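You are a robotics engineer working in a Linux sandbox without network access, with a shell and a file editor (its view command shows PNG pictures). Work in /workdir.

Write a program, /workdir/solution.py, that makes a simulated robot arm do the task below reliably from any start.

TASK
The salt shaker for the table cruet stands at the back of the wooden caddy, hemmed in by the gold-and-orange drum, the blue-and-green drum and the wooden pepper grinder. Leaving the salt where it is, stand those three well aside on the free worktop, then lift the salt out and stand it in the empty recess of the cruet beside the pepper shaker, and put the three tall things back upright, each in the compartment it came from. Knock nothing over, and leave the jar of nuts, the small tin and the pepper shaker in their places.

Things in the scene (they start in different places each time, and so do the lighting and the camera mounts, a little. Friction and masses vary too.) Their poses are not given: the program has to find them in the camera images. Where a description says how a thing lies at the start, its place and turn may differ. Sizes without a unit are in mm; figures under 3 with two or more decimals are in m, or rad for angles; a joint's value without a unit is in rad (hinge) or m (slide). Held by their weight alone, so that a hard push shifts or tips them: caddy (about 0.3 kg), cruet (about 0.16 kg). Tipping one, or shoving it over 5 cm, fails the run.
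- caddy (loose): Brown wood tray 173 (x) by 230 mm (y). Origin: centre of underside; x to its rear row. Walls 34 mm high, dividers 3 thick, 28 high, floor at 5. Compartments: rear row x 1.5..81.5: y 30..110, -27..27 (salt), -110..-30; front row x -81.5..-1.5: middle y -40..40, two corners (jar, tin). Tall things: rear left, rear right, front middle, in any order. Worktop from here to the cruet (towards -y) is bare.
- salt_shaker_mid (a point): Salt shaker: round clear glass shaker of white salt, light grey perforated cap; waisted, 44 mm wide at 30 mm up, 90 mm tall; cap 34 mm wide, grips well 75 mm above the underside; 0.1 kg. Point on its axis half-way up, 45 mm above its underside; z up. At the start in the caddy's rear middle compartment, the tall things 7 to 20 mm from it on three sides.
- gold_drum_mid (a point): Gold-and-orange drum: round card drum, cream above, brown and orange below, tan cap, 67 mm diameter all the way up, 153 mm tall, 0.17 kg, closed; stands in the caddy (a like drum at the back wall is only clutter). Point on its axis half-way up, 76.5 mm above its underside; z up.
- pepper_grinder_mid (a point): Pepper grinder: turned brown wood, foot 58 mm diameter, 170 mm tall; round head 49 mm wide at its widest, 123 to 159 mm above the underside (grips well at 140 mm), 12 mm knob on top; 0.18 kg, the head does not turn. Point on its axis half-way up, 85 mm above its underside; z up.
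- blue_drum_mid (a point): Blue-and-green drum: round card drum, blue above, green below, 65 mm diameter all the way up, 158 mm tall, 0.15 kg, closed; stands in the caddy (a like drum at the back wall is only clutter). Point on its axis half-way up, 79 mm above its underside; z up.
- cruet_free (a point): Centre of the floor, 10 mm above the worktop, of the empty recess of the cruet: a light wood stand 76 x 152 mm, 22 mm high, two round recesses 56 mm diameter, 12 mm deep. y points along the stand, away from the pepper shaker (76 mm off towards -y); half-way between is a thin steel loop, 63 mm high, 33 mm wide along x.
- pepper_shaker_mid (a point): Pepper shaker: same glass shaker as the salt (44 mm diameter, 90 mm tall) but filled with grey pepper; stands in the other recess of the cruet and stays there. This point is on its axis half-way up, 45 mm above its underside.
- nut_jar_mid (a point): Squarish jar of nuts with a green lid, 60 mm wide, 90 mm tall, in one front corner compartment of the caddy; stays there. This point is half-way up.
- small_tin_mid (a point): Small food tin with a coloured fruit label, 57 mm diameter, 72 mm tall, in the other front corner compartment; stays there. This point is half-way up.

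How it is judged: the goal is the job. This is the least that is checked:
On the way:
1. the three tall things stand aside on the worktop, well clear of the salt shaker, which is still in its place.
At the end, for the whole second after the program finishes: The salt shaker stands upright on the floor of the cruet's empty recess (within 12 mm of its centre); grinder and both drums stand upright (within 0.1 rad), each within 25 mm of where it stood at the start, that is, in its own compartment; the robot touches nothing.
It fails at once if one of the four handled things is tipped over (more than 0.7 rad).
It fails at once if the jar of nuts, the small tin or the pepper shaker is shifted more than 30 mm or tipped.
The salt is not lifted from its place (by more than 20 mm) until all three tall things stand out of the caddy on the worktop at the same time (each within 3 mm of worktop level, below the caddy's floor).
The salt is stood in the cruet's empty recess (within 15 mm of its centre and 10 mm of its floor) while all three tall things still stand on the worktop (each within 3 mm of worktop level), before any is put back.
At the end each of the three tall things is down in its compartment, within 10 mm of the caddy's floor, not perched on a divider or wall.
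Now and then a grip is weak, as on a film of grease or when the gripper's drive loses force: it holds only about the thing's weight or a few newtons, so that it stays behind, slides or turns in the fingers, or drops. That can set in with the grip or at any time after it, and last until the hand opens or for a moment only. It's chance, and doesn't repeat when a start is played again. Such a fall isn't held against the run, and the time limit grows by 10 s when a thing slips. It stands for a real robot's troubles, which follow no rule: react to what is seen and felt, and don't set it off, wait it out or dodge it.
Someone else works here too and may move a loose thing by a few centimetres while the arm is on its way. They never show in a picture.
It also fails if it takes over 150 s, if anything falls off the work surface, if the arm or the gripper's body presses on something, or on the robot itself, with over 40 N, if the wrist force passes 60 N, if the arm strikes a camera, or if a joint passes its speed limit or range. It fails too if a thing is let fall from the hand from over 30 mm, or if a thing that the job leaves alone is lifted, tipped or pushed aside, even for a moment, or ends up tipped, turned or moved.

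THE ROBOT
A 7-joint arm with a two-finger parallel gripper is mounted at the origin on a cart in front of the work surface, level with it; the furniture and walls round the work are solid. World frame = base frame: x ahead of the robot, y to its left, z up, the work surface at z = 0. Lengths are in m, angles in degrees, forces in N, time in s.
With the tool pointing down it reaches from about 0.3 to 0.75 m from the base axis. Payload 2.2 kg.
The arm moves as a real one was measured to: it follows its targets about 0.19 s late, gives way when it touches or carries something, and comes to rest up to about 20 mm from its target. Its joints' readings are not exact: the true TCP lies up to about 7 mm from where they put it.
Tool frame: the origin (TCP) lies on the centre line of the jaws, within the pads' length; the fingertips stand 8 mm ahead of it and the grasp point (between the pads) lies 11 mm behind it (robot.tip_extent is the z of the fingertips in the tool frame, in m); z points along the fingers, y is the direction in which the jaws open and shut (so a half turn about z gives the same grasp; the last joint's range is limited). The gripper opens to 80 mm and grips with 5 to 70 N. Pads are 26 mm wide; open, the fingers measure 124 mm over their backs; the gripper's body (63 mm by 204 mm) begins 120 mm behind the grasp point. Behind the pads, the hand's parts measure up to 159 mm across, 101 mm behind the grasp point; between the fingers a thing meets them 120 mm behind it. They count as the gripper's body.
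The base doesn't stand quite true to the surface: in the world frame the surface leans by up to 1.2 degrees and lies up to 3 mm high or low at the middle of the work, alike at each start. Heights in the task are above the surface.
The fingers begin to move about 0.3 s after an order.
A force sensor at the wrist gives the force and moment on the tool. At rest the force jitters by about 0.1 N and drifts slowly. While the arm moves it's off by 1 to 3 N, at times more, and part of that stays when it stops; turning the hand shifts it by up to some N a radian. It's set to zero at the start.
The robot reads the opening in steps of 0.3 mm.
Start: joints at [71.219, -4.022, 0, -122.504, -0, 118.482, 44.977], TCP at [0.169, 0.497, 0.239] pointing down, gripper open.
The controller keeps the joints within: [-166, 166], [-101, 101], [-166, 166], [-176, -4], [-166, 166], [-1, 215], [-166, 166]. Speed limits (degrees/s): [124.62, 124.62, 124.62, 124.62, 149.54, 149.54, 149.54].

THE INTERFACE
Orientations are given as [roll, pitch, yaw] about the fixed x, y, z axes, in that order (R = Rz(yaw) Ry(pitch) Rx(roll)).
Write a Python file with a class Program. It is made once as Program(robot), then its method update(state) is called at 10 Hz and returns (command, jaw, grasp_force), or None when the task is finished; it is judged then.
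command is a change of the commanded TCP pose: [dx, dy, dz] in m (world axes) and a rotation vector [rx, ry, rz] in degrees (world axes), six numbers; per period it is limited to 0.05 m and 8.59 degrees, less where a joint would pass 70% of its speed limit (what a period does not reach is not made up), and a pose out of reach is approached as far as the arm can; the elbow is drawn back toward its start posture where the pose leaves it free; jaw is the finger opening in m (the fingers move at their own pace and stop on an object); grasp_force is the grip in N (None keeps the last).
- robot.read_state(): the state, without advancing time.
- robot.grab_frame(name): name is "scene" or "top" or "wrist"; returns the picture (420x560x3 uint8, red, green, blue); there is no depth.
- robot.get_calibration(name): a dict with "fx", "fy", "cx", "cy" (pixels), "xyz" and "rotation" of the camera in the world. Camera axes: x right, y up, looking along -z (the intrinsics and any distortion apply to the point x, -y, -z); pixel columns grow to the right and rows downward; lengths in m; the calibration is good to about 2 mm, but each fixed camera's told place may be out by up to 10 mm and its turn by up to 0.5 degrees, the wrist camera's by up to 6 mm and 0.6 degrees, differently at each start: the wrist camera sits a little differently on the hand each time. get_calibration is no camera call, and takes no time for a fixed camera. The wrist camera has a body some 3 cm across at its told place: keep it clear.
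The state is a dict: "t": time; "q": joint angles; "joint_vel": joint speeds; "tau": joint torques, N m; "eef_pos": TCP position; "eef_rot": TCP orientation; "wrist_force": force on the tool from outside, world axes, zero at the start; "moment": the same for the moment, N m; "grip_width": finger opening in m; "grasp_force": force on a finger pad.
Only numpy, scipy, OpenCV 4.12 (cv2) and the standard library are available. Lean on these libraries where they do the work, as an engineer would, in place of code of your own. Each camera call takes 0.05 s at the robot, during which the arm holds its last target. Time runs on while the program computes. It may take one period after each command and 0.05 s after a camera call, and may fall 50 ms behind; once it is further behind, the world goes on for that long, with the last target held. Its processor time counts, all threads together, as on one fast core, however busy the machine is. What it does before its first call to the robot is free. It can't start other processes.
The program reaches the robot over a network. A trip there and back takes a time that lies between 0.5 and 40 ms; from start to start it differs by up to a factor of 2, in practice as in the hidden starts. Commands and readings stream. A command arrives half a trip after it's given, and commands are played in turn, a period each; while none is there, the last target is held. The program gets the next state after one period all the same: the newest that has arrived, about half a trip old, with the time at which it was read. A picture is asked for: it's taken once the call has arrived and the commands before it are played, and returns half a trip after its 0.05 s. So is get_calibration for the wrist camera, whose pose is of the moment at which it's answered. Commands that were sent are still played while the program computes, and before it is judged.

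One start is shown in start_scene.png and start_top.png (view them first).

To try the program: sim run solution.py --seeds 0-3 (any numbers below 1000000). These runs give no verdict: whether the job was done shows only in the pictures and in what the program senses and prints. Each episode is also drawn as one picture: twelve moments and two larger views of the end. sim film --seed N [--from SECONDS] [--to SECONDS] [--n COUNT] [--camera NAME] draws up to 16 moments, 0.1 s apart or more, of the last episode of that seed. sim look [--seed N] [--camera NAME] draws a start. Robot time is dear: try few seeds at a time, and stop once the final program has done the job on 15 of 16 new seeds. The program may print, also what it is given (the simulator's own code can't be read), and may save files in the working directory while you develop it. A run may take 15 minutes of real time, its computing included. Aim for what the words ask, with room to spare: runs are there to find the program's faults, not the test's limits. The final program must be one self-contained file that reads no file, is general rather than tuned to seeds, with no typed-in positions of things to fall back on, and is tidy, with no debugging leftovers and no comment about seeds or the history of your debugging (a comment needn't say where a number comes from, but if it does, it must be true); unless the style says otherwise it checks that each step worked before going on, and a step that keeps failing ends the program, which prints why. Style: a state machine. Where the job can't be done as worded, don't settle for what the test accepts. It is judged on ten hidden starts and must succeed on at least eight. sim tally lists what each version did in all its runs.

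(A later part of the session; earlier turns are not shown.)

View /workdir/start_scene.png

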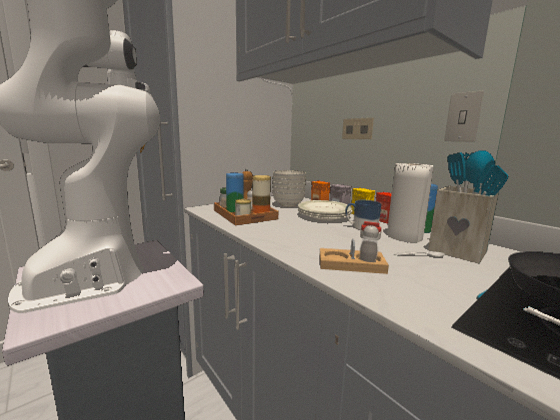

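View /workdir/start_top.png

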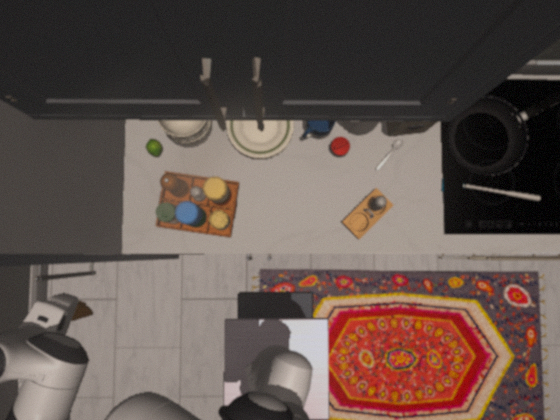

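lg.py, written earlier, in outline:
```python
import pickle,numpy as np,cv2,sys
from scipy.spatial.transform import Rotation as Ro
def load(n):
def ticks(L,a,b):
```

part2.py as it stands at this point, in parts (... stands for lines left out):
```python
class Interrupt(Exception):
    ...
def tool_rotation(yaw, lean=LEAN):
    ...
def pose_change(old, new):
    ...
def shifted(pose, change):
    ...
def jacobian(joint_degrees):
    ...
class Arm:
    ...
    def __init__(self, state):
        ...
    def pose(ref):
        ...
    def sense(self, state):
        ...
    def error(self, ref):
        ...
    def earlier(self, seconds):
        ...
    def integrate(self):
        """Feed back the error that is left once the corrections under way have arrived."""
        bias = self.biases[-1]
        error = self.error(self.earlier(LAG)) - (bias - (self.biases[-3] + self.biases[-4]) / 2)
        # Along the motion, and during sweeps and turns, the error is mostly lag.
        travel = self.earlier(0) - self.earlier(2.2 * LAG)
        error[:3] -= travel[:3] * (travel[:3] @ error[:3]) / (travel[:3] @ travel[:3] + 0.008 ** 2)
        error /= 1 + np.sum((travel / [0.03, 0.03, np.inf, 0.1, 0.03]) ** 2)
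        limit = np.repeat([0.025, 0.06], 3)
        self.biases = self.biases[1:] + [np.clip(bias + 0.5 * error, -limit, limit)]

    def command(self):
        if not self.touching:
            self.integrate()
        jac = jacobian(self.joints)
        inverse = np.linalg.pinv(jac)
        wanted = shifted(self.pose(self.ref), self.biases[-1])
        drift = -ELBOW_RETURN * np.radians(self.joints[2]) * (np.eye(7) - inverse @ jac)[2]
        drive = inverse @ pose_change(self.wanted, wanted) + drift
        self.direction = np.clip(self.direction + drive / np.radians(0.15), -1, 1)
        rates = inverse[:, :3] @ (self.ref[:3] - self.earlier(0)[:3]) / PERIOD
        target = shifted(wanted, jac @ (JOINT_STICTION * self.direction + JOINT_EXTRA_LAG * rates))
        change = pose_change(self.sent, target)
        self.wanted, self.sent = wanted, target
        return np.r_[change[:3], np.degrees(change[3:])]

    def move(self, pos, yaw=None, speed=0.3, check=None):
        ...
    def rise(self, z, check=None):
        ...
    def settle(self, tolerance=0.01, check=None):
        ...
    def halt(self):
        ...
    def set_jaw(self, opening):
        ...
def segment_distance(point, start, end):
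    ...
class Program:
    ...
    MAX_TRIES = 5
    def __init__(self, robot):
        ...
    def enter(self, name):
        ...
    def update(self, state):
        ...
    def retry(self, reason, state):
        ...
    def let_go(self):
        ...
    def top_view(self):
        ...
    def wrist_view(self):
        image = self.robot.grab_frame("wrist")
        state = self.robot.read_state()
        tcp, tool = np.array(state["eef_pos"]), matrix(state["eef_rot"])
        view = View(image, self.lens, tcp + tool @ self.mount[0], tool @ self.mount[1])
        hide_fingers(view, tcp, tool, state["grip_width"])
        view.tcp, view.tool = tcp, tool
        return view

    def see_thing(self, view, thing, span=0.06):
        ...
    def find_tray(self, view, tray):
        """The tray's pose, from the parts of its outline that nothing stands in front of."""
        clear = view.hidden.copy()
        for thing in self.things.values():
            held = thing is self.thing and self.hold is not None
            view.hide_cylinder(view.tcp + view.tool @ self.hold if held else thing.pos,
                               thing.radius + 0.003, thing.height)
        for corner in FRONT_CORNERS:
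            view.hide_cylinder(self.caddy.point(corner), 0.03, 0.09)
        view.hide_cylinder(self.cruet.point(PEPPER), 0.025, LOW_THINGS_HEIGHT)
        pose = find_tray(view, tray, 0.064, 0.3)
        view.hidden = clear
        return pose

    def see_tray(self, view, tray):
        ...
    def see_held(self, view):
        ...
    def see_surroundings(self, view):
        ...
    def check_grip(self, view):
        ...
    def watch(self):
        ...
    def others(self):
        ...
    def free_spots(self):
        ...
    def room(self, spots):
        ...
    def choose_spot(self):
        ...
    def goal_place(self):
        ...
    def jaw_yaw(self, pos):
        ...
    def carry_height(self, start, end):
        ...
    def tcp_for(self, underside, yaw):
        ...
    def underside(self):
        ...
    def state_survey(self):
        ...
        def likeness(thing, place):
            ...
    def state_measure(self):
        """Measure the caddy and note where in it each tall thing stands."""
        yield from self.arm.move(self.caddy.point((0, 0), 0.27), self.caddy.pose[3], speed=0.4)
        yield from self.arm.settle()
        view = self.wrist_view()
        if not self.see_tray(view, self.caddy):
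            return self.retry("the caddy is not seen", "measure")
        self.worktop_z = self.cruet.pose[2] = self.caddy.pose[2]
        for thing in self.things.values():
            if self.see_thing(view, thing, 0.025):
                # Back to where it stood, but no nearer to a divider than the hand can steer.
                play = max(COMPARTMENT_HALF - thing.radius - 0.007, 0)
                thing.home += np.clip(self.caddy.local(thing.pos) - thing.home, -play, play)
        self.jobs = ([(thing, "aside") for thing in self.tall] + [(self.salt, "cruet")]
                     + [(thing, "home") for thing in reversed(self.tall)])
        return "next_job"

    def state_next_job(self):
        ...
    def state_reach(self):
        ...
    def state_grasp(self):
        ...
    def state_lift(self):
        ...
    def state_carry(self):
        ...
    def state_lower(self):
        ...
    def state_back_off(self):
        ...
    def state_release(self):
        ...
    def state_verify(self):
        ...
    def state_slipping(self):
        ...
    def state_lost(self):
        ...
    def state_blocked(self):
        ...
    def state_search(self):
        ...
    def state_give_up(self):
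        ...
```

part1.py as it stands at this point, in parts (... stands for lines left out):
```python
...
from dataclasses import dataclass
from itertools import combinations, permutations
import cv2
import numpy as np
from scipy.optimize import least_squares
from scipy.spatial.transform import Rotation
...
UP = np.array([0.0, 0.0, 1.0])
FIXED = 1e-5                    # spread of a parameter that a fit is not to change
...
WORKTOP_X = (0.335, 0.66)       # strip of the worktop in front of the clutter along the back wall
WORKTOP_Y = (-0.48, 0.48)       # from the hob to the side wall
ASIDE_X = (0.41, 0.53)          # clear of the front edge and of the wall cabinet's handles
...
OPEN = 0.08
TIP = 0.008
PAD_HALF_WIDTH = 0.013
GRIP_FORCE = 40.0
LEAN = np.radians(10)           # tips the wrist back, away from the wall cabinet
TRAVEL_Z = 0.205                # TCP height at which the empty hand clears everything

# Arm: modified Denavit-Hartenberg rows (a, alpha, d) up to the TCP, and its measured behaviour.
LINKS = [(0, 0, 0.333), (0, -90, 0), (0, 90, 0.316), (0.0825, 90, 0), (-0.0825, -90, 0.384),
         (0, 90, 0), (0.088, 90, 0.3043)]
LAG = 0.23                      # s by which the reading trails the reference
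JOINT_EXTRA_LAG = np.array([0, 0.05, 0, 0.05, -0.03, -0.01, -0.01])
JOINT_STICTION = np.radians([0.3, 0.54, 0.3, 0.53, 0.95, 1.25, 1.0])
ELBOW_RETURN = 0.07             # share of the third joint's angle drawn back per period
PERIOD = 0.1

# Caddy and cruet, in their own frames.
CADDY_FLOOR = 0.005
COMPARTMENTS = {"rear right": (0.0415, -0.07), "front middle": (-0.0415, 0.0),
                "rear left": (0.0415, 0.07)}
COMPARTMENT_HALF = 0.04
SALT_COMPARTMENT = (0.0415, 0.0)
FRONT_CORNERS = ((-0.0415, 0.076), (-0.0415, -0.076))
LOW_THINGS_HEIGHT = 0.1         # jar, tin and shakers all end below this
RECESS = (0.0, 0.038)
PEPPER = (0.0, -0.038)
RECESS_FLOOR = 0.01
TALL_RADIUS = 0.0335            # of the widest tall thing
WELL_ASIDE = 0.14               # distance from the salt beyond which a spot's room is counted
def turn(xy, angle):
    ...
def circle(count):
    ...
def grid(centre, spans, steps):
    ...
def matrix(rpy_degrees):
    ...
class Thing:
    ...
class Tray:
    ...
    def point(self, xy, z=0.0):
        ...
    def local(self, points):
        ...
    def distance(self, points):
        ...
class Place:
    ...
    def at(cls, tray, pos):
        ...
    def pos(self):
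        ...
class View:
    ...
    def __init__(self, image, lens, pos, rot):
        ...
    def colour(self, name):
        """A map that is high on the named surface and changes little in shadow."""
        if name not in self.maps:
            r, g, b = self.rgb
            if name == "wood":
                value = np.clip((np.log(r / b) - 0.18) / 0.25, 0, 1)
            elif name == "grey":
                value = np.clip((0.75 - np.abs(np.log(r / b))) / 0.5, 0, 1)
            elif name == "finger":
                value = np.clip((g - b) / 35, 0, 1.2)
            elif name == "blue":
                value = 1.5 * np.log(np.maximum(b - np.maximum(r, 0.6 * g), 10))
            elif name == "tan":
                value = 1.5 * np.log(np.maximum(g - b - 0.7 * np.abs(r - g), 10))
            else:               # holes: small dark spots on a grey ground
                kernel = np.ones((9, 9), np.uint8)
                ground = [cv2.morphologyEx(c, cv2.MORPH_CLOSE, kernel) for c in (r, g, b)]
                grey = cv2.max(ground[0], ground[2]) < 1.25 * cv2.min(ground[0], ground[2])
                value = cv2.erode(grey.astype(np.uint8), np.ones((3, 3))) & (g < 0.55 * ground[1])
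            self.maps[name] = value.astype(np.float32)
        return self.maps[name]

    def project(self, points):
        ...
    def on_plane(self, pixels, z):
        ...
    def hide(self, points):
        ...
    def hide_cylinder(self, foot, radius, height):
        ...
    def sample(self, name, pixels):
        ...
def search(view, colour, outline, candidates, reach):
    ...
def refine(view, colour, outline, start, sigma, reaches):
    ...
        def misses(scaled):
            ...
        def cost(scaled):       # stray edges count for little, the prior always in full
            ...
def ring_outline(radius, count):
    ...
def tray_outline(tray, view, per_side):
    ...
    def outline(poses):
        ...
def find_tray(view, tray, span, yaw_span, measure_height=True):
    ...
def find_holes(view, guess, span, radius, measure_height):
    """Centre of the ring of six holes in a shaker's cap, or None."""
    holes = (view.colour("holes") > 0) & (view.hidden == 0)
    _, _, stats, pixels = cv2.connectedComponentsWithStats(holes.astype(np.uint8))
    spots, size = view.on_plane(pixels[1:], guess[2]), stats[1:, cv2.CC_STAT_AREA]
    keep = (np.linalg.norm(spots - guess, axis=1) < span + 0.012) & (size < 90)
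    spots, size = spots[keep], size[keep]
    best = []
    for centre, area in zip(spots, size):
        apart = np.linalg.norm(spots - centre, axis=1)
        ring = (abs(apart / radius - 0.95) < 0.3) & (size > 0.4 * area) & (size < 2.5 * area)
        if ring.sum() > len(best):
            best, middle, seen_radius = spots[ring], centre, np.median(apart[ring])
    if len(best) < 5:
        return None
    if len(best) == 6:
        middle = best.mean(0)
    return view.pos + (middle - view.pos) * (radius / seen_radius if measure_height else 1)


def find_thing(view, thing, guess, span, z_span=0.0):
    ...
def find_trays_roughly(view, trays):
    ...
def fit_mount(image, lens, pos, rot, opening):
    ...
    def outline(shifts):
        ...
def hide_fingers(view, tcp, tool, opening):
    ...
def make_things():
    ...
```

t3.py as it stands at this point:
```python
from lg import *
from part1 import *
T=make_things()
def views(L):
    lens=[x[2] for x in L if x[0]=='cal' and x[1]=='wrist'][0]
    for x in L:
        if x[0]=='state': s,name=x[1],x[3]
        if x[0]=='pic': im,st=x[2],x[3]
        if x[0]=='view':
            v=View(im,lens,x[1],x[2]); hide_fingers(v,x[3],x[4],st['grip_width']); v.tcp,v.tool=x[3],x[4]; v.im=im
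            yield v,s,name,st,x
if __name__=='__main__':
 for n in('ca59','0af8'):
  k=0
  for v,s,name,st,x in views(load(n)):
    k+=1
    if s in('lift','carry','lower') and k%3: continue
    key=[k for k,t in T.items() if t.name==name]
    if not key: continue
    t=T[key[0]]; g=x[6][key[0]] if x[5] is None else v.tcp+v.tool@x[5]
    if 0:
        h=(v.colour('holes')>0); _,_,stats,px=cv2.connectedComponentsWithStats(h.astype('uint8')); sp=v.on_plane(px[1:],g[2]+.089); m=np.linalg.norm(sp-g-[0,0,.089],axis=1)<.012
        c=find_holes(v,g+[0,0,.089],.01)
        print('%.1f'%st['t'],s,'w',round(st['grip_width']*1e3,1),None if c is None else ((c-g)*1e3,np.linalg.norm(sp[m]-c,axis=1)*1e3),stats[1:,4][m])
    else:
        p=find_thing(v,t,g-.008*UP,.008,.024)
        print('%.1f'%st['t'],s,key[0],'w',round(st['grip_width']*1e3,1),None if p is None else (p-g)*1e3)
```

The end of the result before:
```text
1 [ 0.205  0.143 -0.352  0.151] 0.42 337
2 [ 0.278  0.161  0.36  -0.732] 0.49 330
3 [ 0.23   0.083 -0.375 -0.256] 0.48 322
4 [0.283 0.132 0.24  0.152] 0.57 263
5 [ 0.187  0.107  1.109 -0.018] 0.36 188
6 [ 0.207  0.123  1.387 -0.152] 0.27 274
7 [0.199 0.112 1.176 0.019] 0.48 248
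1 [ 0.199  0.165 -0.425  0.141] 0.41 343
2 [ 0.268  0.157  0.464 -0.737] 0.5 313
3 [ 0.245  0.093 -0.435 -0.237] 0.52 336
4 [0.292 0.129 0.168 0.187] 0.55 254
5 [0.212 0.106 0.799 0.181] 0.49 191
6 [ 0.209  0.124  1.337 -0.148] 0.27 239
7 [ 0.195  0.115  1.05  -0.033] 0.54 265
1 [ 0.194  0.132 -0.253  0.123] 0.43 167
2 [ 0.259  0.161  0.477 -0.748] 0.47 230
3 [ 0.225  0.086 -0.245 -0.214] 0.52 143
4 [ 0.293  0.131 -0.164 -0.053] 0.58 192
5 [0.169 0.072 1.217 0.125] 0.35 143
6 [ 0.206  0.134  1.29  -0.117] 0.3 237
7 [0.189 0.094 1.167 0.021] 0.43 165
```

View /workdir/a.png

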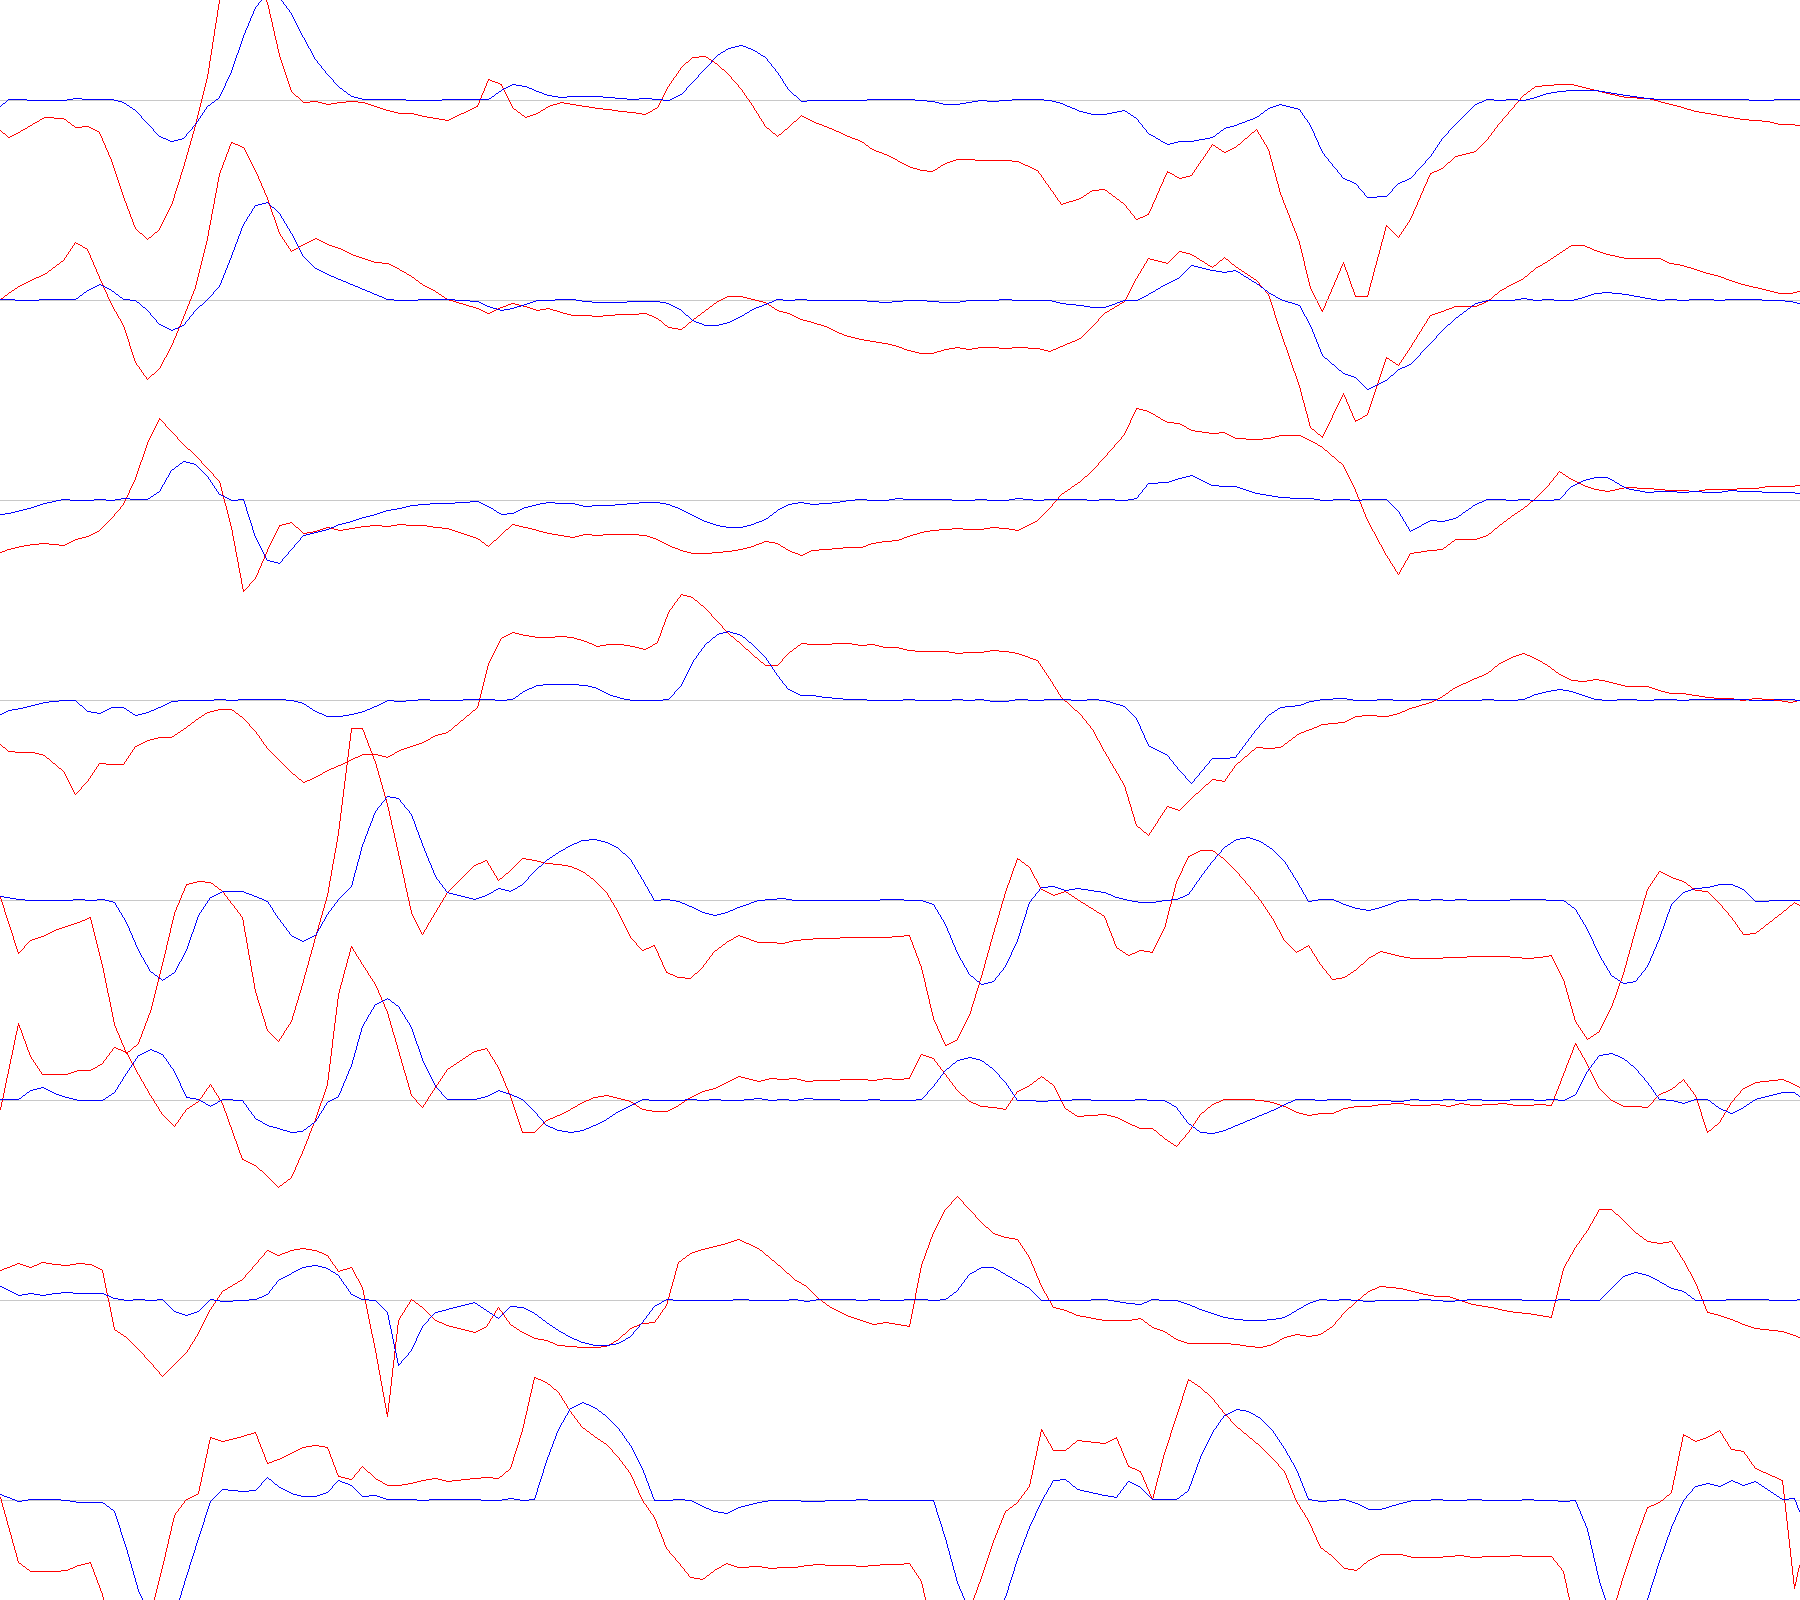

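```bash
cd /workdir; cat > m3.py <<'E'
import pickle,numpy as np
from scipy.optimize import least_squares
np.set_printoptions(precision=3,suppress=True)
D=pickle.load(open('D.pkl','rb'));dt=.01
segs=[]
for t,q,qt,tau,v in D:
    tk=np.c_[t[1:]-.1,t[1:]].ravel();qk=np.stack([np.r_[qt[:1],qt[:-2]],qt[:-1]],1).reshape(-1,7)
    for k in range(30,len(t)-25,6):
        m=(t>=t[k])&(t<t[k]+1.8)
        if abs(v[k-4:k+18,0]).max()<7 and abs(v[m][:,1]).max()>3:
            tt=t[k]+np.arange(-30,181)*dt
            segs.append((np.array([np.interp(tt,tk,qk[:,j]) for j in range(7)]).T,q[k],v[k],np.array([np.interp(t[k]+np.arange(18)*.1,t,q[:,j]) for j in range(7)]).T))
U,Q,V,Y=[np.array(x) for x in zip(*segs)];print(len(U))
def res(x):
    Dd,off,tau,m,dl=x.reshape(5,7);q=Q.copy();v=V.copy();out=[]
    i0=np.floor(dl/dt).astype(int);f=dl/dt-i0;J=np.arange(7)
    for i in range(171):
        if i%10==0: out.append(q.copy())
        u=U[:,30+i-i0,J]*(1-f)+U[:,29+i-i0,J]*f
        w=m*v+dt*(u-q-off); v=np.sign(w)*np.maximum(abs(w)-dt*Dd,0)/(m+dt*tau); q=q+v*dt
    return (np.array(out).transpose(1,0,2)-Y).ravel()
r=least_squares(res,np.repeat([.7,0,.14,.005,.04],7),jac_sparsity=np.tile(np.eye(7),(len(U)*18,5)),bounds=(np.repeat([0,-3,.02,1e-4,-.05],7),np.repeat([3,3,1,1,.25],7)),x_scale=np.repeat([1,1,.1,.01,.05],7),max_nfev=60)
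print(r.x.reshape(5,7),r.fun.reshape(-1,7).std(0));np.save('mod.npy',r.x.reshape(5,7))
E
python3 m3.py
```

```text
152
[[ 0.142  0.811  0.03   0.719  1.104  1.471  1.179]
 [ 0.092 -0.802 -0.121  0.123  0.085 -0.087 -0.044]
 [ 0.122  0.152  0.13   0.146  0.257  0.146  0.268]
 [ 0.     0.02   0.008  0.022  0.021  0.011  0.023]
 [-0.05   0.041 -0.05  -0.05  -0.05   0.048 -0.05 ]] [0.232 0.215 0.246 0.249 0.293 0.177 0.226]
```

```bash
cd /workdir; python3 - <<'E'
s=open('part2.py').read()
s=s.replace("        rates = inverse[:, :3] @ (self.ref[:3] - self.earlier(0)[:3]) / PERIOD\n","")
s=s.replace("(JOINT_STICTION * self.direction + JOINT_EXTRA_LAG * rates)","(JOINT_STICTION * self.direction)")
s=s.replace("bias + 0.5 * error","bias + GAIN * error")
open('part2.py','w').write(s)
s=open('part1.py').read()
s=s.replace("JOINT_EXTRA_LAG = np.array([0, 0.05, 0, 0.05, -0.03, -0.01, -0.01])\n","GAIN = 0.5                      # of the position feedback, per period\n")
s=s.replace("[0.3, 0.54, 0.3, 0.53, 0.95, 1.25, 1.0]","[0.15, 0.7, 0.15, 0.6, 0.9, 1.25, 1.0]")
open('part1.py','w').write(s)
E
cat part1.py part2.py > mt.py; cat >> mt.py <<'E'

import pickle
class Program:
    def __init__(s,r): s.arm=None; s.rec={}; s.tag='h'; s.log=[]
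    def g(s):
        global JOINT_STICTION, GAIN
        arm=s.arm; J0=JOINT_STICTION.copy()
        def wait(n):
            for _ in range(n): yield
        yield from arm.move([.29,.32,.29],.4,.4)
        for s.var in ((1,.5),(0,.7),(.6,.6),(1,.25)):
          JOINT_STICTION=J0*s.var[0]; GAIN=s.var[1]
          for xy in ([.47,.12],[.41,-.15],[.42,.2],[.5,-.04],[.53,.27],[.43,0]):
            s.tag='h';yield from arm.move([*xy,.29],0.1,.4)
            yield from wait(4);s.tag='look';yield
            s.tag='h';yield from arm.move([xy[0]+.002,xy[1]-.002,.29]);yield from wait(1)
            s.tag='down';yield from arm.move([*arm.ref[:2],.2],speed=.12);yield from wait(3);s.tag='end';yield
            s.tag='h';arm.touching=True;yield from wait(4);arm.touching=False
            s.tag='up';yield from arm.move([*arm.ref[:2],.29],speed=.15)
    def update(s,st):
        if s.arm is None: s.arm=Arm(st); s.gen=s.g()
        s.arm.sense(st); e=s.arm.error(s.arm.ref)*1e3
        if s.tag!='h': s.rec.setdefault((s.var,s.tag),[]).append([np.linalg.norm(e[:2]),np.linalg.norm(e[:2]+.11*np.array([-e[4],e[3]])),e[2]])
        if next(s.gen,1):
            for k,v in s.rec.items():
                v=np.array(v); print(k,'rms',np.sqrt((v**2).mean(0)).round(1),'max',abs(v).max(0).round(1))
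            pickle.dump(s.log,open('/workdir/mt.pkl','wb'))
            return None
        c=s.arm.command(); s.log.append(('tick',st,s.arm.ref.copy(),s.arm.biases[-1],0))
        return c,.08,30
E
time sim run mt.py --seeds 3
```

```text
seed 3: ran (121.71 s)
  peaks (forces smoothed over 0.04 s; joint_speed as a share of its limit): {'wrist_N': 1.44, 'joint_speed': 0.31}
  printed:
    ((1, 0.5), 'look') rms [2.2 2.5 1.1] max [3.2 3.4 2. ]
    ((1, 0.5), 'down') rms [ 1.6  2.3 12.1] max [ 3.8  4.7 22.3]
    ((1, 0.5), 'end') rms [0.7 0.8 3.7] max [0.8 1.1 6.3]
    ((1, 0.5), 'up') rms [ 3.6  4.6 17.6] max [ 6.1  8.  26.2]
    ((0, 0.7), 'look') rms [4.8 6.  0.8] max [6.9 8.9 1.1]
    ((0, 0.7), 'down') rms [ 2.1  2.7 17.1] max [ 4.9  6.9 27.2]
    ((0, 0.7), 'end') rms [0.3 0.4 2.2] max [0.6 0.9 2.6]
    ((0, 0.7), 'up') rms [ 3.7  4.8 27.9] max [ 6.4  8.5 40.3]
    ((0.6, 0.6), 'look') rms [2.7 3.5 1.1] max [4.6 6.2 2.2]
    ((0.6, 0.6), 'down') rms [ 1.1  1.3 13.7] max [ 2.1  2.5 23.1]
    ((0.6, 0.6), 'end') rms [0.4 0.4 1.5] max [0.5 0.5 1.9]
    ((0.6, 0.6), 'up') rms [ 3.7  4.9 21.1] max [ 6.   8.2 30.9]
    ((1, 0.25), 'look') rms [2.7 3.4 2.6] max [4.  5.  3.5]
    ((1, 0.25), 'down') rms [ 1.9  2.8 11.6] max [ 3.6  5.6 19.6]
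    ((1, 0.25), 'end') rms [1.  1.2 4.5] max [1.2 1.4 5.7]
    ((1, 0.25), 'up') rms [ 4.2  5.6 17.8] max [ 6.3  8.5 25.6]
seed 3 drawn, picture: /workdir/pics/film_17_3.png
1 run

real	2m17.882s
user	0m0.040s
sys	0m0.012s
```

```bash
cd /workdir; python3 -c "
from lg import *
L=pickle.load(open('mt.pkl','rb'))
ticks(L,68,72.3)
for x in L:
  if 68<x[1]['t']<72.3: print('%.1f'%x[1]['t'],x[1]['joint_vel'])
"
```

```text
68.09         [ 412.  -152.   256.1] [-0.5  0.3 26.2] [0.1 0.5 0.1] b [ 2.8 -2.9  2.6] F [-0.  -1.3  0.6] w 79.9 0
68.19         [ 412. -152.  245.] [ 0.6  0.1 29.8] [0.1 0.5 0.1] b [ 2.2 -2.8  2.7] F [ 0.1 -0.5  0.5] w 79.9 0
68.29         [ 412.  -152.   233.9] [ 1.3 -0.1 31.6] [0.1 0.4 0.1] b [ 1.8 -2.7  2.7] F [ 0.2 -0.7  0.3] w 79.9 0
68.39         [ 412.  -152.   223.3] [ 1.1 -0.2 31.5] [0.1 0.4 0.1] b [ 1.8 -2.7  2.8] F [ 0.6 -1.3  0.9] w 79.9 0
68.49         [ 412.  -152.   214.1] [ 0.5 -0.1 29.7] [0.1 0.3 0. ] b [ 1.9 -2.7  2.9] F [ 0.4 -1.3 -0.1] w 79.9 0
68.59         [ 412.  -152.   206.7] [-0.3  0.  26. ] [0.1 0.2 0. ] b [ 2.1 -2.7  2.9] F [-0.1 -1.1  0.3] w 79.9 0
68.69         [ 412.  -152.   201.8] [-0.8  0.3 20.5] [0.1 0.1 0. ] b [ 2.4 -2.9  3. ] F [-0.2 -1.5 -0.4] w 79.9 0
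68.79         [ 412. -152.  200.] [-1.2  0.5 13. ] [ 0.1  0.1 -0. ] b [ 2.8 -3.1  3.1] F [ 0.3 -0.7  0.5] w 79.9 0
68.89         [ 412. -152.  200.] [-1.5  0.6  5.6] [ 0.1  0.1 -0. ] b [ 3.2 -3.2  3.2] F [-0.2 -1.1 -0.4] w 79.9 0
68.99         [ 412. -152.  200.] [-1.5  0.5  0.6] [ 0.1  0.2 -0. ] b [ 3.6 -3.3  3.3] F [ 0.1 -0.7 -0.2] w 79.9 0
69.09         [ 412. -152.  200.] [-1.2  0.2 -1.6] [ 0.1  0.2 -0. ] b [ 3.7 -3.2  3.6] F [ 0.4 -1.2  0. ] w 79.9 0
69.19         [ 412. -152.  200.] [-0.6 -0.1 -1.6] [ 0.   0.1 -0.1] b [ 3.7 -3.1  3.9] F [ 0.5 -1.1 -0. ] w 79.9 0
69.29         [ 412. -152.  200.] [-0.1 -0.3 -1.2] [-0.  -0.  -0.1] b [ 3.7 -3.1  3.9] F [ 0.5 -1.2  0.3] w 79.9 0
69.39         [ 412. -152.  200.] [-0.1 -0.4 -1.1] [-0.  -0.1 -0.1] b [ 3.7 -3.1  3.9] F [ 0.4 -0.9  0.1] w 79.9 0
69.49         [ 412. -152.  200.] [-0.1 -0.4 -1. ] [-0.  -0.1 -0.1] b [ 3.7 -3.1  3.9] F [ 0.4 -1.   0.2] w 79.9 0
69.59         [ 412. -152.  200.] [-0.  -0.3 -0.8] [-0.  -0.1 -0.1] b [ 3.7 -3.1  3.9] F [ 0.4 -1.1  0.1] w 79.9 0
69.69         [ 412.  -152.   203.1] [ 0.  -0.3 -3.8] [-0.1 -0.1 -0.1] b [ 3.5 -3.   3.9] F [ 0.3 -1.1  0.1] w 79.9 0
69.79         [ 412.  -152.   211.4] [  0.1  -0.4 -11.9] [-0.1 -0.1 -0.1] b [ 3.5 -2.9  4. ] F [ 0.3 -1.1  0.1] w 79.9 0
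69.89         [ 412.  -152.   223.3] [  0.4  -0.5 -23.5] [-0.1 -0.2 -0.1] b [ 3.4 -2.7  3.9] F [ 0.1 -1.  -0.5] w 79.9 0
69.99         [ 412.  -152.   237.5] [  2.6  -1.6 -34.3] [-0.3 -0.5 -0.1] b [ 1.9 -1.9  3.9] F [ 0.2 -0.5 -0.8] w 79.9 0
70.09         [ 412.  -152.   252.5] [  4.4  -2.6 -42. ] [-0.3 -0.7 -0.2] b [ 0.2 -1.   3.8] F [ 0.7 -1.1 -0.7] w 79.9 0
70.19         [ 412.  -152.   266.7] [  4.6  -3.3 -45.1] [-0.3 -0.6 -0.1] b [-0.6 -0.1  3.8] F [ 0.7 -0.7 -0.7] w 79.9 0
70.29         [ 412.  -152.   278.6] [  3.9  -3.3 -42.8] [-0.3 -0.4  0. ] b [-1.   0.5  3.8] F [ 0.7 -0.8  0.2] w 79.9 0
70.39         [ 412.  -152.   286.9] [  2.9  -2.8 -35.3] [-0.3 -0.3  0.2] b [-1.5  1.   3.8] F [ 0.3 -0.8 -0.2] w 79.9 0
70.49         [ 412. -152.  290.] [  1.9  -2.3 -23. ] [-0.3 -0.4  0.3] b [-1.8  1.5  3.7] F [ 0.3 -1.1 -0.2] w 79.9 0
70.59         [ 412.1 -146.9  290. ] [  0.8  -7.  -10.1] [-0.4 -0.5  0.4] b [-1.7  1.8  3.7] F [ 0.5 -1.3  0.1] w 79.9 0
70.69         [ 412.4 -132.5  290. ] [ -0.4 -20.5  -1.2] [-0.3 -0.5  0.2] b [-1.5  2.1  3.5] F [ 0.3 -1.1  0.7] w 79.9 0
70.79         [ 412.9 -110.4  290. ] [ -1.6 -40.    2.3] [ 0.1 -0.5  0. ] b [-1.2  2.   3.4] F [ 0.1 -1.9  1.4] w 79.9 0
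70.89         [413.6 -82.2 290. ] [ -2.8 -61.3   1.5] [ 0.5 -0.  -0.1] b [-1.   2.   3.5] F [ 0.3 -1.9  0.1] w 79.9 0
70.99         [414.3 -49.4 290. ] [ -2.2 -81.   -0.4] [ 0.6  0.5 -0.1] b [-1.1  2.   3.6] F [ 0.3 -2.5 -0.6] w 79.9 0
71.09         [415.1 -13.5 290. ] [ -0.3 -96.3  -1.9] [ 0.6  0.8 -0.1] b [-1.2  2.   3.7] F [ 0.5 -2.5 -0.2] w 79.9 0
71.19         [416.  24. 290.] [   1.7 -105.    -2.2] [ 0.6  0.9 -0.1] b [-1.3  2.   3.7] F [-0.2 -2.1  1. ] w 79.9 0
71.29         [416.9  61.5 290. ] [   2.7 -107.9   -1.7] [0.5 0.9 0. ] b [-1.4  2.   3.7] F [-0.1 -2.  -0.8] w 79.9 0
71.39         [417.7  97.4 290. ] [   2.2 -106.    -1.1] [0.4 0.8 0.1] b [-1.5  2.   3.8] F [ 0.7 -1.8  0. ] w 79.9 0
71.49         [418.4 130.2 290. ] [   0.3 -100.5   -0.6] [0.3 0.7 0.2] b [-1.5  2.   3.8] F [ 1.1 -0.8  0.4] w 79.9 0
71.59         [419.1 158.4 290. ] [ -3.9 -91.9  -1.7] [0.1 0.8 0.2] b [-1.5  2.   3.8] F [ 0.9 -0.5 -0.5] w 79.9 0
71.69         [419.6 180.5 290. ] [ -8.1 -80.7  -1.4] [-0.3  0.6  0.1] b [-1.4  2.   3.8] F [ 0.   0.1 -0.6] w 79.9 0
71.79         [419.9 194.9 290. ] [ -8.4 -65.1   1.8] [-0.6 -0.   0. ] b [-1.2  2.   3.8] F [ 0.1  0.1 -0.8] w 79.9 0
71.89         [420. 200. 290.] [ -7.2 -43.    4.1] [-0.5 -0.5 -0. ] b [-1.1  2.   3.7] F [ 0.6  0.5 -0.1] w 79.9 0
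71.99         [420. 200. 290.] [ -6.6 -20.5   4.4] [-0.2 -0.6 -0. ] b [-0.8  2.   3.5] F [-0.3 -0.5 -0.5] w 79.9 0
72.09         [420. 200. 290.] [-6.3 -5.2  3.6] [ 0.2 -0.3  0.1] b [-0.3  1.9  3.2] F [-0.1  0.1  0. ] w 79.9 0
72.19         [420. 200. 290.] [-5.   0.8  2.5] [ 0.2 -0.1  0.1] b [0.5 1.9 2.8] F [ 0.4 -0.5 -0.4] w 79.9 0
72.29         [420. 200. 290.] [-3.4  1.8  1.7] [0.1 0.  0. ] b [1.3 1.8 2.4] F [ 0.2 -0.8 -0.2] w 79.9 0
68.1 [-4.3  6.2  3.6 -5.3  3.1  9.7 -2.9]
68.2 [-4.4  5.8  3.1 -8.8  3.1 15.  -3.4]
68.3 [ -4.6   5.3   2.4 -11.8   2.9  17.5  -3.7]
68.4 [ -4.2   5.2   2.  -13.    2.9  18.4  -3.8]
68.5 [ -4.    5.5   2.  -13.2   3.   19.   -3.6]
68.6 [ -3.4   6.    2.  -12.4   3.1  18.8  -3.7]
68.7 [ -3.1   6.5   1.9 -10.8   3.3  17.4  -3.6]
68.8 [-2.8  6.6  2.  -8.1  3.2 14.4 -3.1]
68.9 [-2.9  5.9  2.5 -5.6  2.7 10.8 -2.5]
69.0 [-2.9  4.   2.8 -2.5  2.4  5.9 -2. ]
69.1 [-3.   2.   2.8  0.   2.1  2.2 -1.8]
69.2 [-3.1 -0.2  2.9 -0.   1.8  1.1 -1.4]
69.3 [-2.9  0.   2.9  0.   1.8  0.5 -1.4]
69.4 [-2.6  0.2  2.8 -0.1  1.5  0.  -1.3]
69.5 [-2.5 -0.   2.7  0.   1.5  0.  -1. ]
69.6 [-2.4  0.1  2.4 -0.2  1.6 -0.1 -1.1]
69.7 [-2.4  0.1  2.5 -0.1  1.5 -0.1 -1. ]
69.8 [-2.4  0.1  2.4 -0.1  1.5 -0.  -1.1]
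69.9 [-2.6 -0.   2.9  1.3  1.1  0.  -0.6]
70.0 [-3.  -1.9  3.3  5.2  0.9 -3.  -0.2]
70.1 [ -4.   -5.7   4.    9.8   0.6 -15.1   0.1]
70.2 [ -4.4  -9.    4.5  13.2   0.1 -24.3   0.1]
70.3 [ -3.9 -11.2   4.4  15.1   0.  -28.2  -0.1]
70.4 [ -3.3 -11.5   3.7  14.9   0.1 -26.4   0. ]
70.5 [ -2.5 -10.    3.1  13.1  -0.1 -22.4   0. ]
70.6 [ -1.8  -7.4   2.3  10.7   0.1 -17.5   1.5]
70.7 [ -1.   -4.1   1.7   6.5   2.6 -10.9   1.9]
70.8 [-0.4 -1.8  3.2 -0.1  3.9 -5.1  3.6]
70.9 [-0.1 -0.1 11.4 -1.1  5.6 -4.8  8.7]
71.0 [ 0.9 -2.  20.5 -4.3  7.  -1.6 17. ]
71.1 [ 7.8 -6.5 25.6 -6.5  8.5  0.1 26.6]
71.2 [14.6 -9.8 28.8 -7.4 10.2  0.1 35. ]
71.3 [ 19.4 -10.3  31.3  -6.3  11.3  -0.4  40.6]
71.4 [21.6 -7.8 32.4 -3.2 10.9  0.1 44.3]
71.5 [22.5 -3.5 31.7  0.1 10.  -0.5 45.6]
71.6 [21.3  0.2 30.2  2.3  7.3 -0.3 44.9]
71.7 [18.3  3.4 27.2  8.9  2.6  0.8 42.8]
71.8 [15.5 10.1 23.2 13.5 -0.2  5.6 38.7]
71.9 [13.5 14.7 17.4 14.7  0.1  4.  32.1]
72.0 [11.7 15.5  9.8 13.2  0.1  2.6 23.4]
72.1 [ 8.7 12.5  2.3  9.3 -3.   0.4 12.1]
72.2 [ 3.3  8.1 -0.1  4.9 -4.3  0.8  6.5]
72.3 [ 3.7  4.5 -4.   2.  -4.6  0.5  3.2]
```

```bash
cd /workdir; sed -i 's/\[0.15, 0.7, 0.15, 0.6, 0.9, 1.25, 1.0\]/[0.1, 0.45, 0.1, 0.4, 0.65, 1.0, 0.7]/; s/^GAIN = 0.5/GAIN = 0.6/' part1.py
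cat > t4.py <<'E'
from t3 import *
import part1
S,Rf=part1.search,part1.refine
def s2(*a):
    r=S(*a);print('  score %.2f'%r[1],end='');return r
def r2(*a):
    r=Rf(*a);print(' n',len(r[1]),end='');return r
part1.search,part1.refine=s2,r2
for v,s,name,st,x in views(load('5222')):
    if s in('grasp','reach') and st['t']<30:
        key=[k for k,t in T.items() if t.name==name][0];t=T[key];g=x[6][key]
        print('%.1f'%st['t'],s,key,end='')
        for a in ((g,.014,0),(g-.008*UP,.008,.024)):
            p=find_thing(v,t,*a);print('',None if p is None else (p-g)*1e3,end='')
        print()
        if 21.8<st['t']<22.2:
            f=v.colour('blue');cv2.imwrite('a.png',np.hstack([v.im[...,::-1]*(1-v.hidden[...,None]*.5),np.dstack([(f-3)*50]*3)]))
E
python3 t4.py
```

View /workdir/a.png

```text
5.3 reach grinder  score 1.00 n 72 [-2.8 -0.3 -0. ]  score 1.00 n 72 [-3.5 -0.1 -3.7]
8.2 grasp grinder  score 1.00 n 72 [ 0.5  2.  -0. ]  score 1.00 n 72 [ 0.3  2.1 -0.8]
9.1 grasp grinder  score 1.00 n 72 [ 1.1 -2.1  0. ]  score 1.00 n 72 [ 1.1 -2.1 -0.2]
18.8 reach blue  score 1.00 n 67 [ 2.8  0.9 -0. ]  score 1.00 n 69 [ 2.4  1.  -1.6]
21.2 grasp blue  score 0.86 n 33 [-0.9  2.5 -0. ]  score 0.87 n 43 [-1.   2.4 -1. ]
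22.0 grasp blue  score 0.72 n 11 None  score 0.72 n 10 None
24.1 reach blue  score 1.00 n 58 [ 1.1 -2.2 -0. ]  score 1.00 n 68 [ 0.3 -1.8 -2.8]
26.6 grasp blue  score 0.85 n 32 [-1.3  1.7 -0. ]  score 0.85 n 38 [-1.4  1.6 -1.1]
27.3 grasp blue  score 0.72 n 14 None  score 0.72 n 21 [ 0.4 -1.6 -0.7]
29.7 reach blue  score 1.00 n 66 [ 2.4 -1.  -0. ]  score 1.00 n 68 [ 2.2 -0.9 -0.7]
[ WARN:0@1.001] global loadsave.cpp:1063 imwrite_ Unsupported depth image for selected encoder is fallbacked to CV_8U.
```

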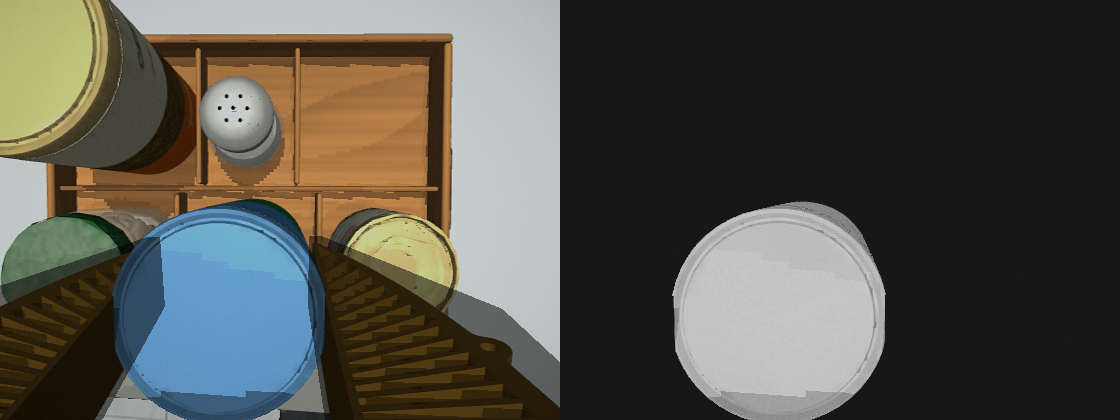

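```bash
cd /workdir; cat > ed.py <<'E'
class Ed:
    def __init__(s,f): s.f=f; s.s=open(f).read()
    def __call__(s,a,b):
        assert s.s.count(a)==1,(s.s.count(a),a)
        s.s=s.s.replace(a,b); open(s.f,'w').write(s.s)
    def between(s,a,b,c):
        i=s.s.index(a); j=s.s.index(b,i); s.s=s.s[:i]+c+s.s[j:]; open(s.f,'w').write(s.s)
E
python3 - <<'E'
from ed import Ed
r=Ed('part1.py')
r("value = 1.5 * np.log(np.maximum(g - b - 0.7 * np.abs(r - g), 10))","tan = np.minimum(g - b - 0.7 * np.abs(r - g), 1.5 * (b - 0.3 * g))\n                value = 1.5 * np.log(np.maximum(tan, 10))")
r('holes = (view.colour("holes") > 0) & (view.hidden == 0)\n    _, _, stats, pixels = cv2.connectedComponentsWithStats(holes.astype(np.uint8))','_, _, stats, pixels = cv2.connectedComponentsWithStats(view.colour("holes").astype(np.uint8))')
r=Ed('part2.py')
r('''        hide_fingers(view, tcp, tool, state["grip_width"])
        view.tcp, view.tool = tcp, tool
''','''        view.tcp, view.tool = tcp, tool
''')
r("        clear = view.hidden.copy()\n","        hide_fingers(view, view.tcp, view.tool, self.arm.width)\n")
r("        view.hidden = clear\n","        view.hidden[:] = 0\n")
r("self.caddy.point((0, 0), 0.27)","self.caddy.point((-0.06, 0), 0.28)")
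E
sed -i "s/hide_fingers(v,x\[3\],x\[4\],st\['grip_width'\]); //" t3.py; python3 t4.py 2>/dev/null; python3 t3.py | grep gold
cat part1.py part2.py tail.py > dev.py; time sim run dev.py --seeds 3-6
```

```text
5.3 reach grinder  score 1.00 n 72 [-2.8 -0.3 -0. ]  score 1.00 n 72 [-3.5 -0.1 -3.7]
8.2 grasp grinder  score 1.00 n 72 [ 0.5  2.  -0. ]  score 1.00 n 72 [ 0.3  2.1 -0.8]
9.1 grasp grinder  score 1.00 n 72 [ 1.1 -2.1  0. ]  score 1.00 n 72 [ 1.1 -2.1 -0.2]
18.8 reach blue  score 1.00 n 67 [ 2.8  0.9 -0. ]  score 1.00 n 69 [ 2.4  1.  -1.6]
21.2 grasp blue  score 0.96 n 40 [-0.7  2.  -0. ]  score 0.96 n 57 [-1.1  2.4 -1.2]
22.0 grasp blue  score 0.96 n 34 [ 0.4 -2.1 -0. ]  score 0.96 n 49 [-0.  -1.7 -1.2]
24.1 reach blue  score 1.00 n 58 [ 1.1 -2.2 -0. ]  score 1.00 n 68 [ 0.3 -1.8 -2.8]
26.6 grasp blue  score 0.95 n 38 [-1.   1.2 -0. ]  score 0.95 n 54 [-1.4  1.6 -1.2]
27.3 grasp blue  score 0.96 n 37 [ 0.4 -1.9 -0. ]  score 0.96 n 46 [ 0.1 -1.5 -1.2]
29.7 reach blue  score 1.00 n 66 [ 2.4 -1.  -0. ]  score 1.00 n 68 [ 2.2 -0.9 -0.7]
6.8 reach gold w 79.9 [-0.7  0.3 -1.3]
9.7 grasp gold w 64.1 [0.2 0.5 0.7]
10.8 lift gold w 64.1 [-1.2 -0.4 -0.2]
11.9 carry gold w 64.1 [-0.3 -0.  -0.3]
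13.0 carry gold w 64.1 [-1.2 -1.1 -0.5]
15.2 lower gold w 64.1 [ 0.3 -0.3 -0.4]
17.5 lower gold w 64.1 [-0.3 -0.2 -0.4]
18.6 lower gold w 64.1 [-0.3 -0.1 -0.4]
21.5 verify gold w 79.9 [-1.4  0.3 -1.8]
25.8 reach gold w 79.9 [ 2.4 -0.5  1.4]
30.5 grasp gold w 63.4 [-0.7  0.5  0.5]
30.9 lift gold w 63.4 [-0.   0.   0.1]
32.0 lift gold w 63.4 [-0.1  0.5 -0. ]
33.1 carry gold w 63.4 [1.9 0.3 0.1]
34.2 carry gold w 63.4 [ 0.3 -1.4  0. ]
37.2 lower gold w 63.4 [ 0.6 -0.3 -0. ]
38.3 lower gold w 63.4 [ 0.1 -0.3 -0.1]
39.4 lower gold w 63.4 [ 0.2 -0.2 -0.1]
41.9 verify gold w 79.9 [-0.7  0.5 -1.3]
seed 3: ran (101.45 s, 1.34 s of it while the program computed)
  peaks (forces smoothed over 0.04 s; joint_speed as a share of its limit): {'wrist_N': 6.33, 'joint_speed': 0.38}
  printed:
    /workdir/logs/223854_98a1.pkl
     survey@0.0 measure@1.7
    down 3.9 2 lateral [ 1.1 -0. ]
    verify [4.4 0.2 3.9]
     next_job@3.0 reach@3.0 grasp@4.8 lift@7.0 carry@8.4 lower@10.9 release@12.9 verify@14.3
    down -0.4 2 lateral [ 2.8 -0.2]
    verify [ 4.3 -2.9 -0.4]
     next_job@14.6 reach@14.6 grasp@16.8 lift@19.4 carry@20.8 lower@23.0 release@25.2 verify@26.7
    down -0.5 2 lateral [2.  0.1]
    verify [ 5.7 -0.2 -0.5]
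     next_job@27.2 reach@27.2 grasp@29.5 lift@31.8 carry@33.2 lower@35.4 release@37.8 verify@39.2
    down 4.8 2 lateral [1.3 0.1]
    verify [ 5.8 -4.7  4.8]
     next_job@39.8 reach@39.8 grasp@43.7 lift@45.8 carry@48.1 lower@52.7 release@56.7 verify@58.5
    down 1.4 2 lateral [2.7 1.1]
    verify [7.5 0.1 1.4]
     next_job@59.0 reach@59.0 grasp@60.9 lift@63.0 carry@64.4 lower@67.4 release@69.9 verify@71.4
    down 0.2 2 lateral [1.8 0.8]
    verify [ 3.2 -0.1  0.2]
     next_job@72.0 reach@72.0 grasp@74.0 lift@76.5 carry@77.9 lower@81.0 release@83.3 verify@84.8
    down 1.1 2 lateral [3.1 0.6]
    verify [ 6.6 -1.5  1.1]
     next_job@85.3 reach@85.3 grasp@88.2 lift@90.7 carry@92.2 lower@95.3 release@97.9 verify@99.3
     next_job@99.6
    finished
seed 4: ran (98.07 s, 1.49 s of it while the program computed)
  peaks (forces smoothed over 0.04 s; joint_speed as a share of its limit): {'wrist_N': 6.36, 'joint_speed': 0.34}
  printed:
    /workdir/logs/223855_d9e7.pkl
     survey@0.0 measure@1.7
    down 4.7 2 lateral [ 2.6 -0.8]
    verify [ 4.7 -3.4  4.7]
     next_job@3.2 reach@3.2 grasp@4.8 lift@7.0 carry@8.4 lower@10.9 release@13.1 verify@14.5
    down -2.0 2 lateral [ 2.4 -0. ]
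    verify [ 5.  -0.7 -2. ]
     next_job@14.8 reach@14.8 grasp@17.3 lift@19.6 carry@21.0 lower@23.0 release@25.4 verify@26.8
    down 0.8 2 lateral [4.  0.1]
    verify [ 7.9 -2.   0.8]
     next_job@27.1 reach@27.1 grasp@29.6 lift@31.8 carry@33.2 lower@35.5 release@37.8 verify@39.3
    down 3.0 2 lateral [ 1.9 -0.5]
    verify [ 5.2 -3.7  3. ]
     next_job@39.7 reach@39.7 grasp@43.2 lift@45.3 carry@47.5 lower@51.0 release@54.0 verify@55.8
    down 0.6 2 lateral [2.3 0.1]
    verify [ 8.2 -1.   0.6]
     next_job@56.3 reach@56.3 grasp@58.0 lift@60.7 carry@62.2 lower@65.6 release@68.3 verify@69.8
    down -0.0 2 lateral [2.3 0.7]
    verify [ 7.2 -0.  -0. ]
     next_job@70.1 reach@70.1 grasp@71.9 lift@74.1 carry@75.4 lower@78.2 release@80.8 verify@82.2
    down 1.2 2 lateral [2.  0.3]
    verify [ 7.5 -1.9  1.2]
     next_job@82.5 reach@82.5 grasp@84.7 lift@87.1 carry@88.5 lower@91.8 release@94.4 verify@95.9
     next_job@96.2
    finished
seed 5: ran (70.53 s, 1.38 s of it while the program computed)
  peaks (forces smoothed over 0.04 s; joint_speed as a share of its limit): {'wrist_N': 9.06, 'joint_speed': 0.42}
  printed:
    /workdir/logs/223854_9251.pkl
     survey@0.0 measure@1.8
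    down 3.4 2 lateral [ 2.1 -0.2]
    verify [ 5.1 -0.3  3.4]
     next_job@3.2 reach@3.2 grasp@4.9 lift@7.1 carry@8.4 lower@10.6 release@12.9 verify@14.2
    down 0.2 2 lateral [ 2.8 -0.1]
    verify [ 7.2 -1.6  0.2]
     next_job@14.5 reach@14.5 grasp@16.6 lift@19.1 carry@20.6 lower@22.8 release@25.1 verify@26.5
    down -1.7 2 lateral [3.  0.3]
    verify [ 7.7 -0.2 -1.7]
     next_job@27.0 reach@27.0 grasp@30.0 lift@32.3 carry@33.8 lower@36.0 release@38.5 verify@39.9
    46.9 s: salt shaker: it slides in the fingers
    down -0.1 2 lateral [1.9 0.8]
    verify [ 8.9 -0.  -0.1]
    51.3 s: salt shaker: not yet in its place
    down 8.9 2 lateral [ 2.  -1.1]
    65.4 s: salt shaker: it met something above its floor
    66.2 s: salt shaker: it slides in the fingers
    down 8.9 2 lateral [1.3 1.4]
    68.7 s: salt shaker: it met something above its floor
    69.1 s: salt shaker: it slides in the fingers
     next_job@40.2 reach@40.2 grasp@43.3 lift@45.5 slipping@46.7 lower@46.9 release@49.0 verify@50.8 reach@51.3 grasp@53.1 lift@55.2 carry@57.4 lower@62.2 back_off@65.4 slipping@66.0 lower@66.2 back_off@68.7 slipping@68.9 give_up@69.1
    gave up: salt shaker: it slides in the fingers
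seed 6: ran (109.52 s, 0.97 s of it while the program computed)
  peaks (forces smoothed over 0.04 s; joint_speed as a share of its limit): {'wrist_N': 7.47, 'joint_speed': 0.54}
  printed:
    /workdir/logs/223855_ce7c.pkl
     survey@0.0 measure@1.6
    down 4.6 2 lateral [ 2.8 -0.3]
    verify [ 5.  -3.5  4.6]
     next_job@2.9 reach@2.9 grasp@4.5 lift@7.2 carry@8.6 lower@11.1 release@13.3 verify@14.8
    down -1.2 2 lateral [ 2.6 -0. ]
    verify [ 7.  -0.1 -1.2]
     next_job@15.2 reach@15.2 grasp@17.4 lift@19.8 carry@21.2 lower@23.5 release@25.7 verify@27.2
    down 0.4 2 lateral [4.1 0.4]
    verify [ 6.9 -1.5  0.3]
     next_job@27.5 reach@27.5 grasp@30.0 lift@32.4 carry@33.9 lower@36.2 release@38.7 verify@40.0
    down 4.7 2 lateral [ 2.1 -0.7]
    verify [ 4.9 -3.5  4.7]
     next_job@40.3 reach@40.3 grasp@43.5 lift@45.6 carry@48.0 lower@52.7 release@57.0 verify@58.7
    70.5 s: gold-and-orange drum: it slides in the fingers
    down 2.9 2 lateral [1.2 0.9]
    verify [ 5.3 -1.5  2.9]
     next_job@59.2 reach@59.2 grasp@61.8 lift@64.5 carry@66.8 lower@70.1 slipping@70.4 lower@70.5 release@73.4 verify@74.8
    down 1.3 2 lateral [2.5 1.1]
    verify [6.7 0.6 1.3]
     next_job@75.0 reach@75.0 grasp@77.7 lift@80.3 carry@82.7 lower@85.9 release@89.7 verify@91.1
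    down 0.8 2 lateral [2.7 0.7]
    verify [ 7.  -0.2  0.8]
     next_job@91.4 reach@91.4 grasp@96.5 lift@98.7 carry@100.1 lower@103.5 release@105.9 verify@107.3
     next_job@107.6
    finished
seed 3 drawn, picture: /workdir/pics/film_21_3.png
seed 4 drawn, picture: /workdir/pics/film_21_4.png
seed 5 drawn, picture: /workdir/pics/film_21_5.png
seed 6 drawn, picture: /workdir/pics/film_21_6.png
4 run

real	5m14.729s
user	0m0.024s
sys	0m0.012s
```

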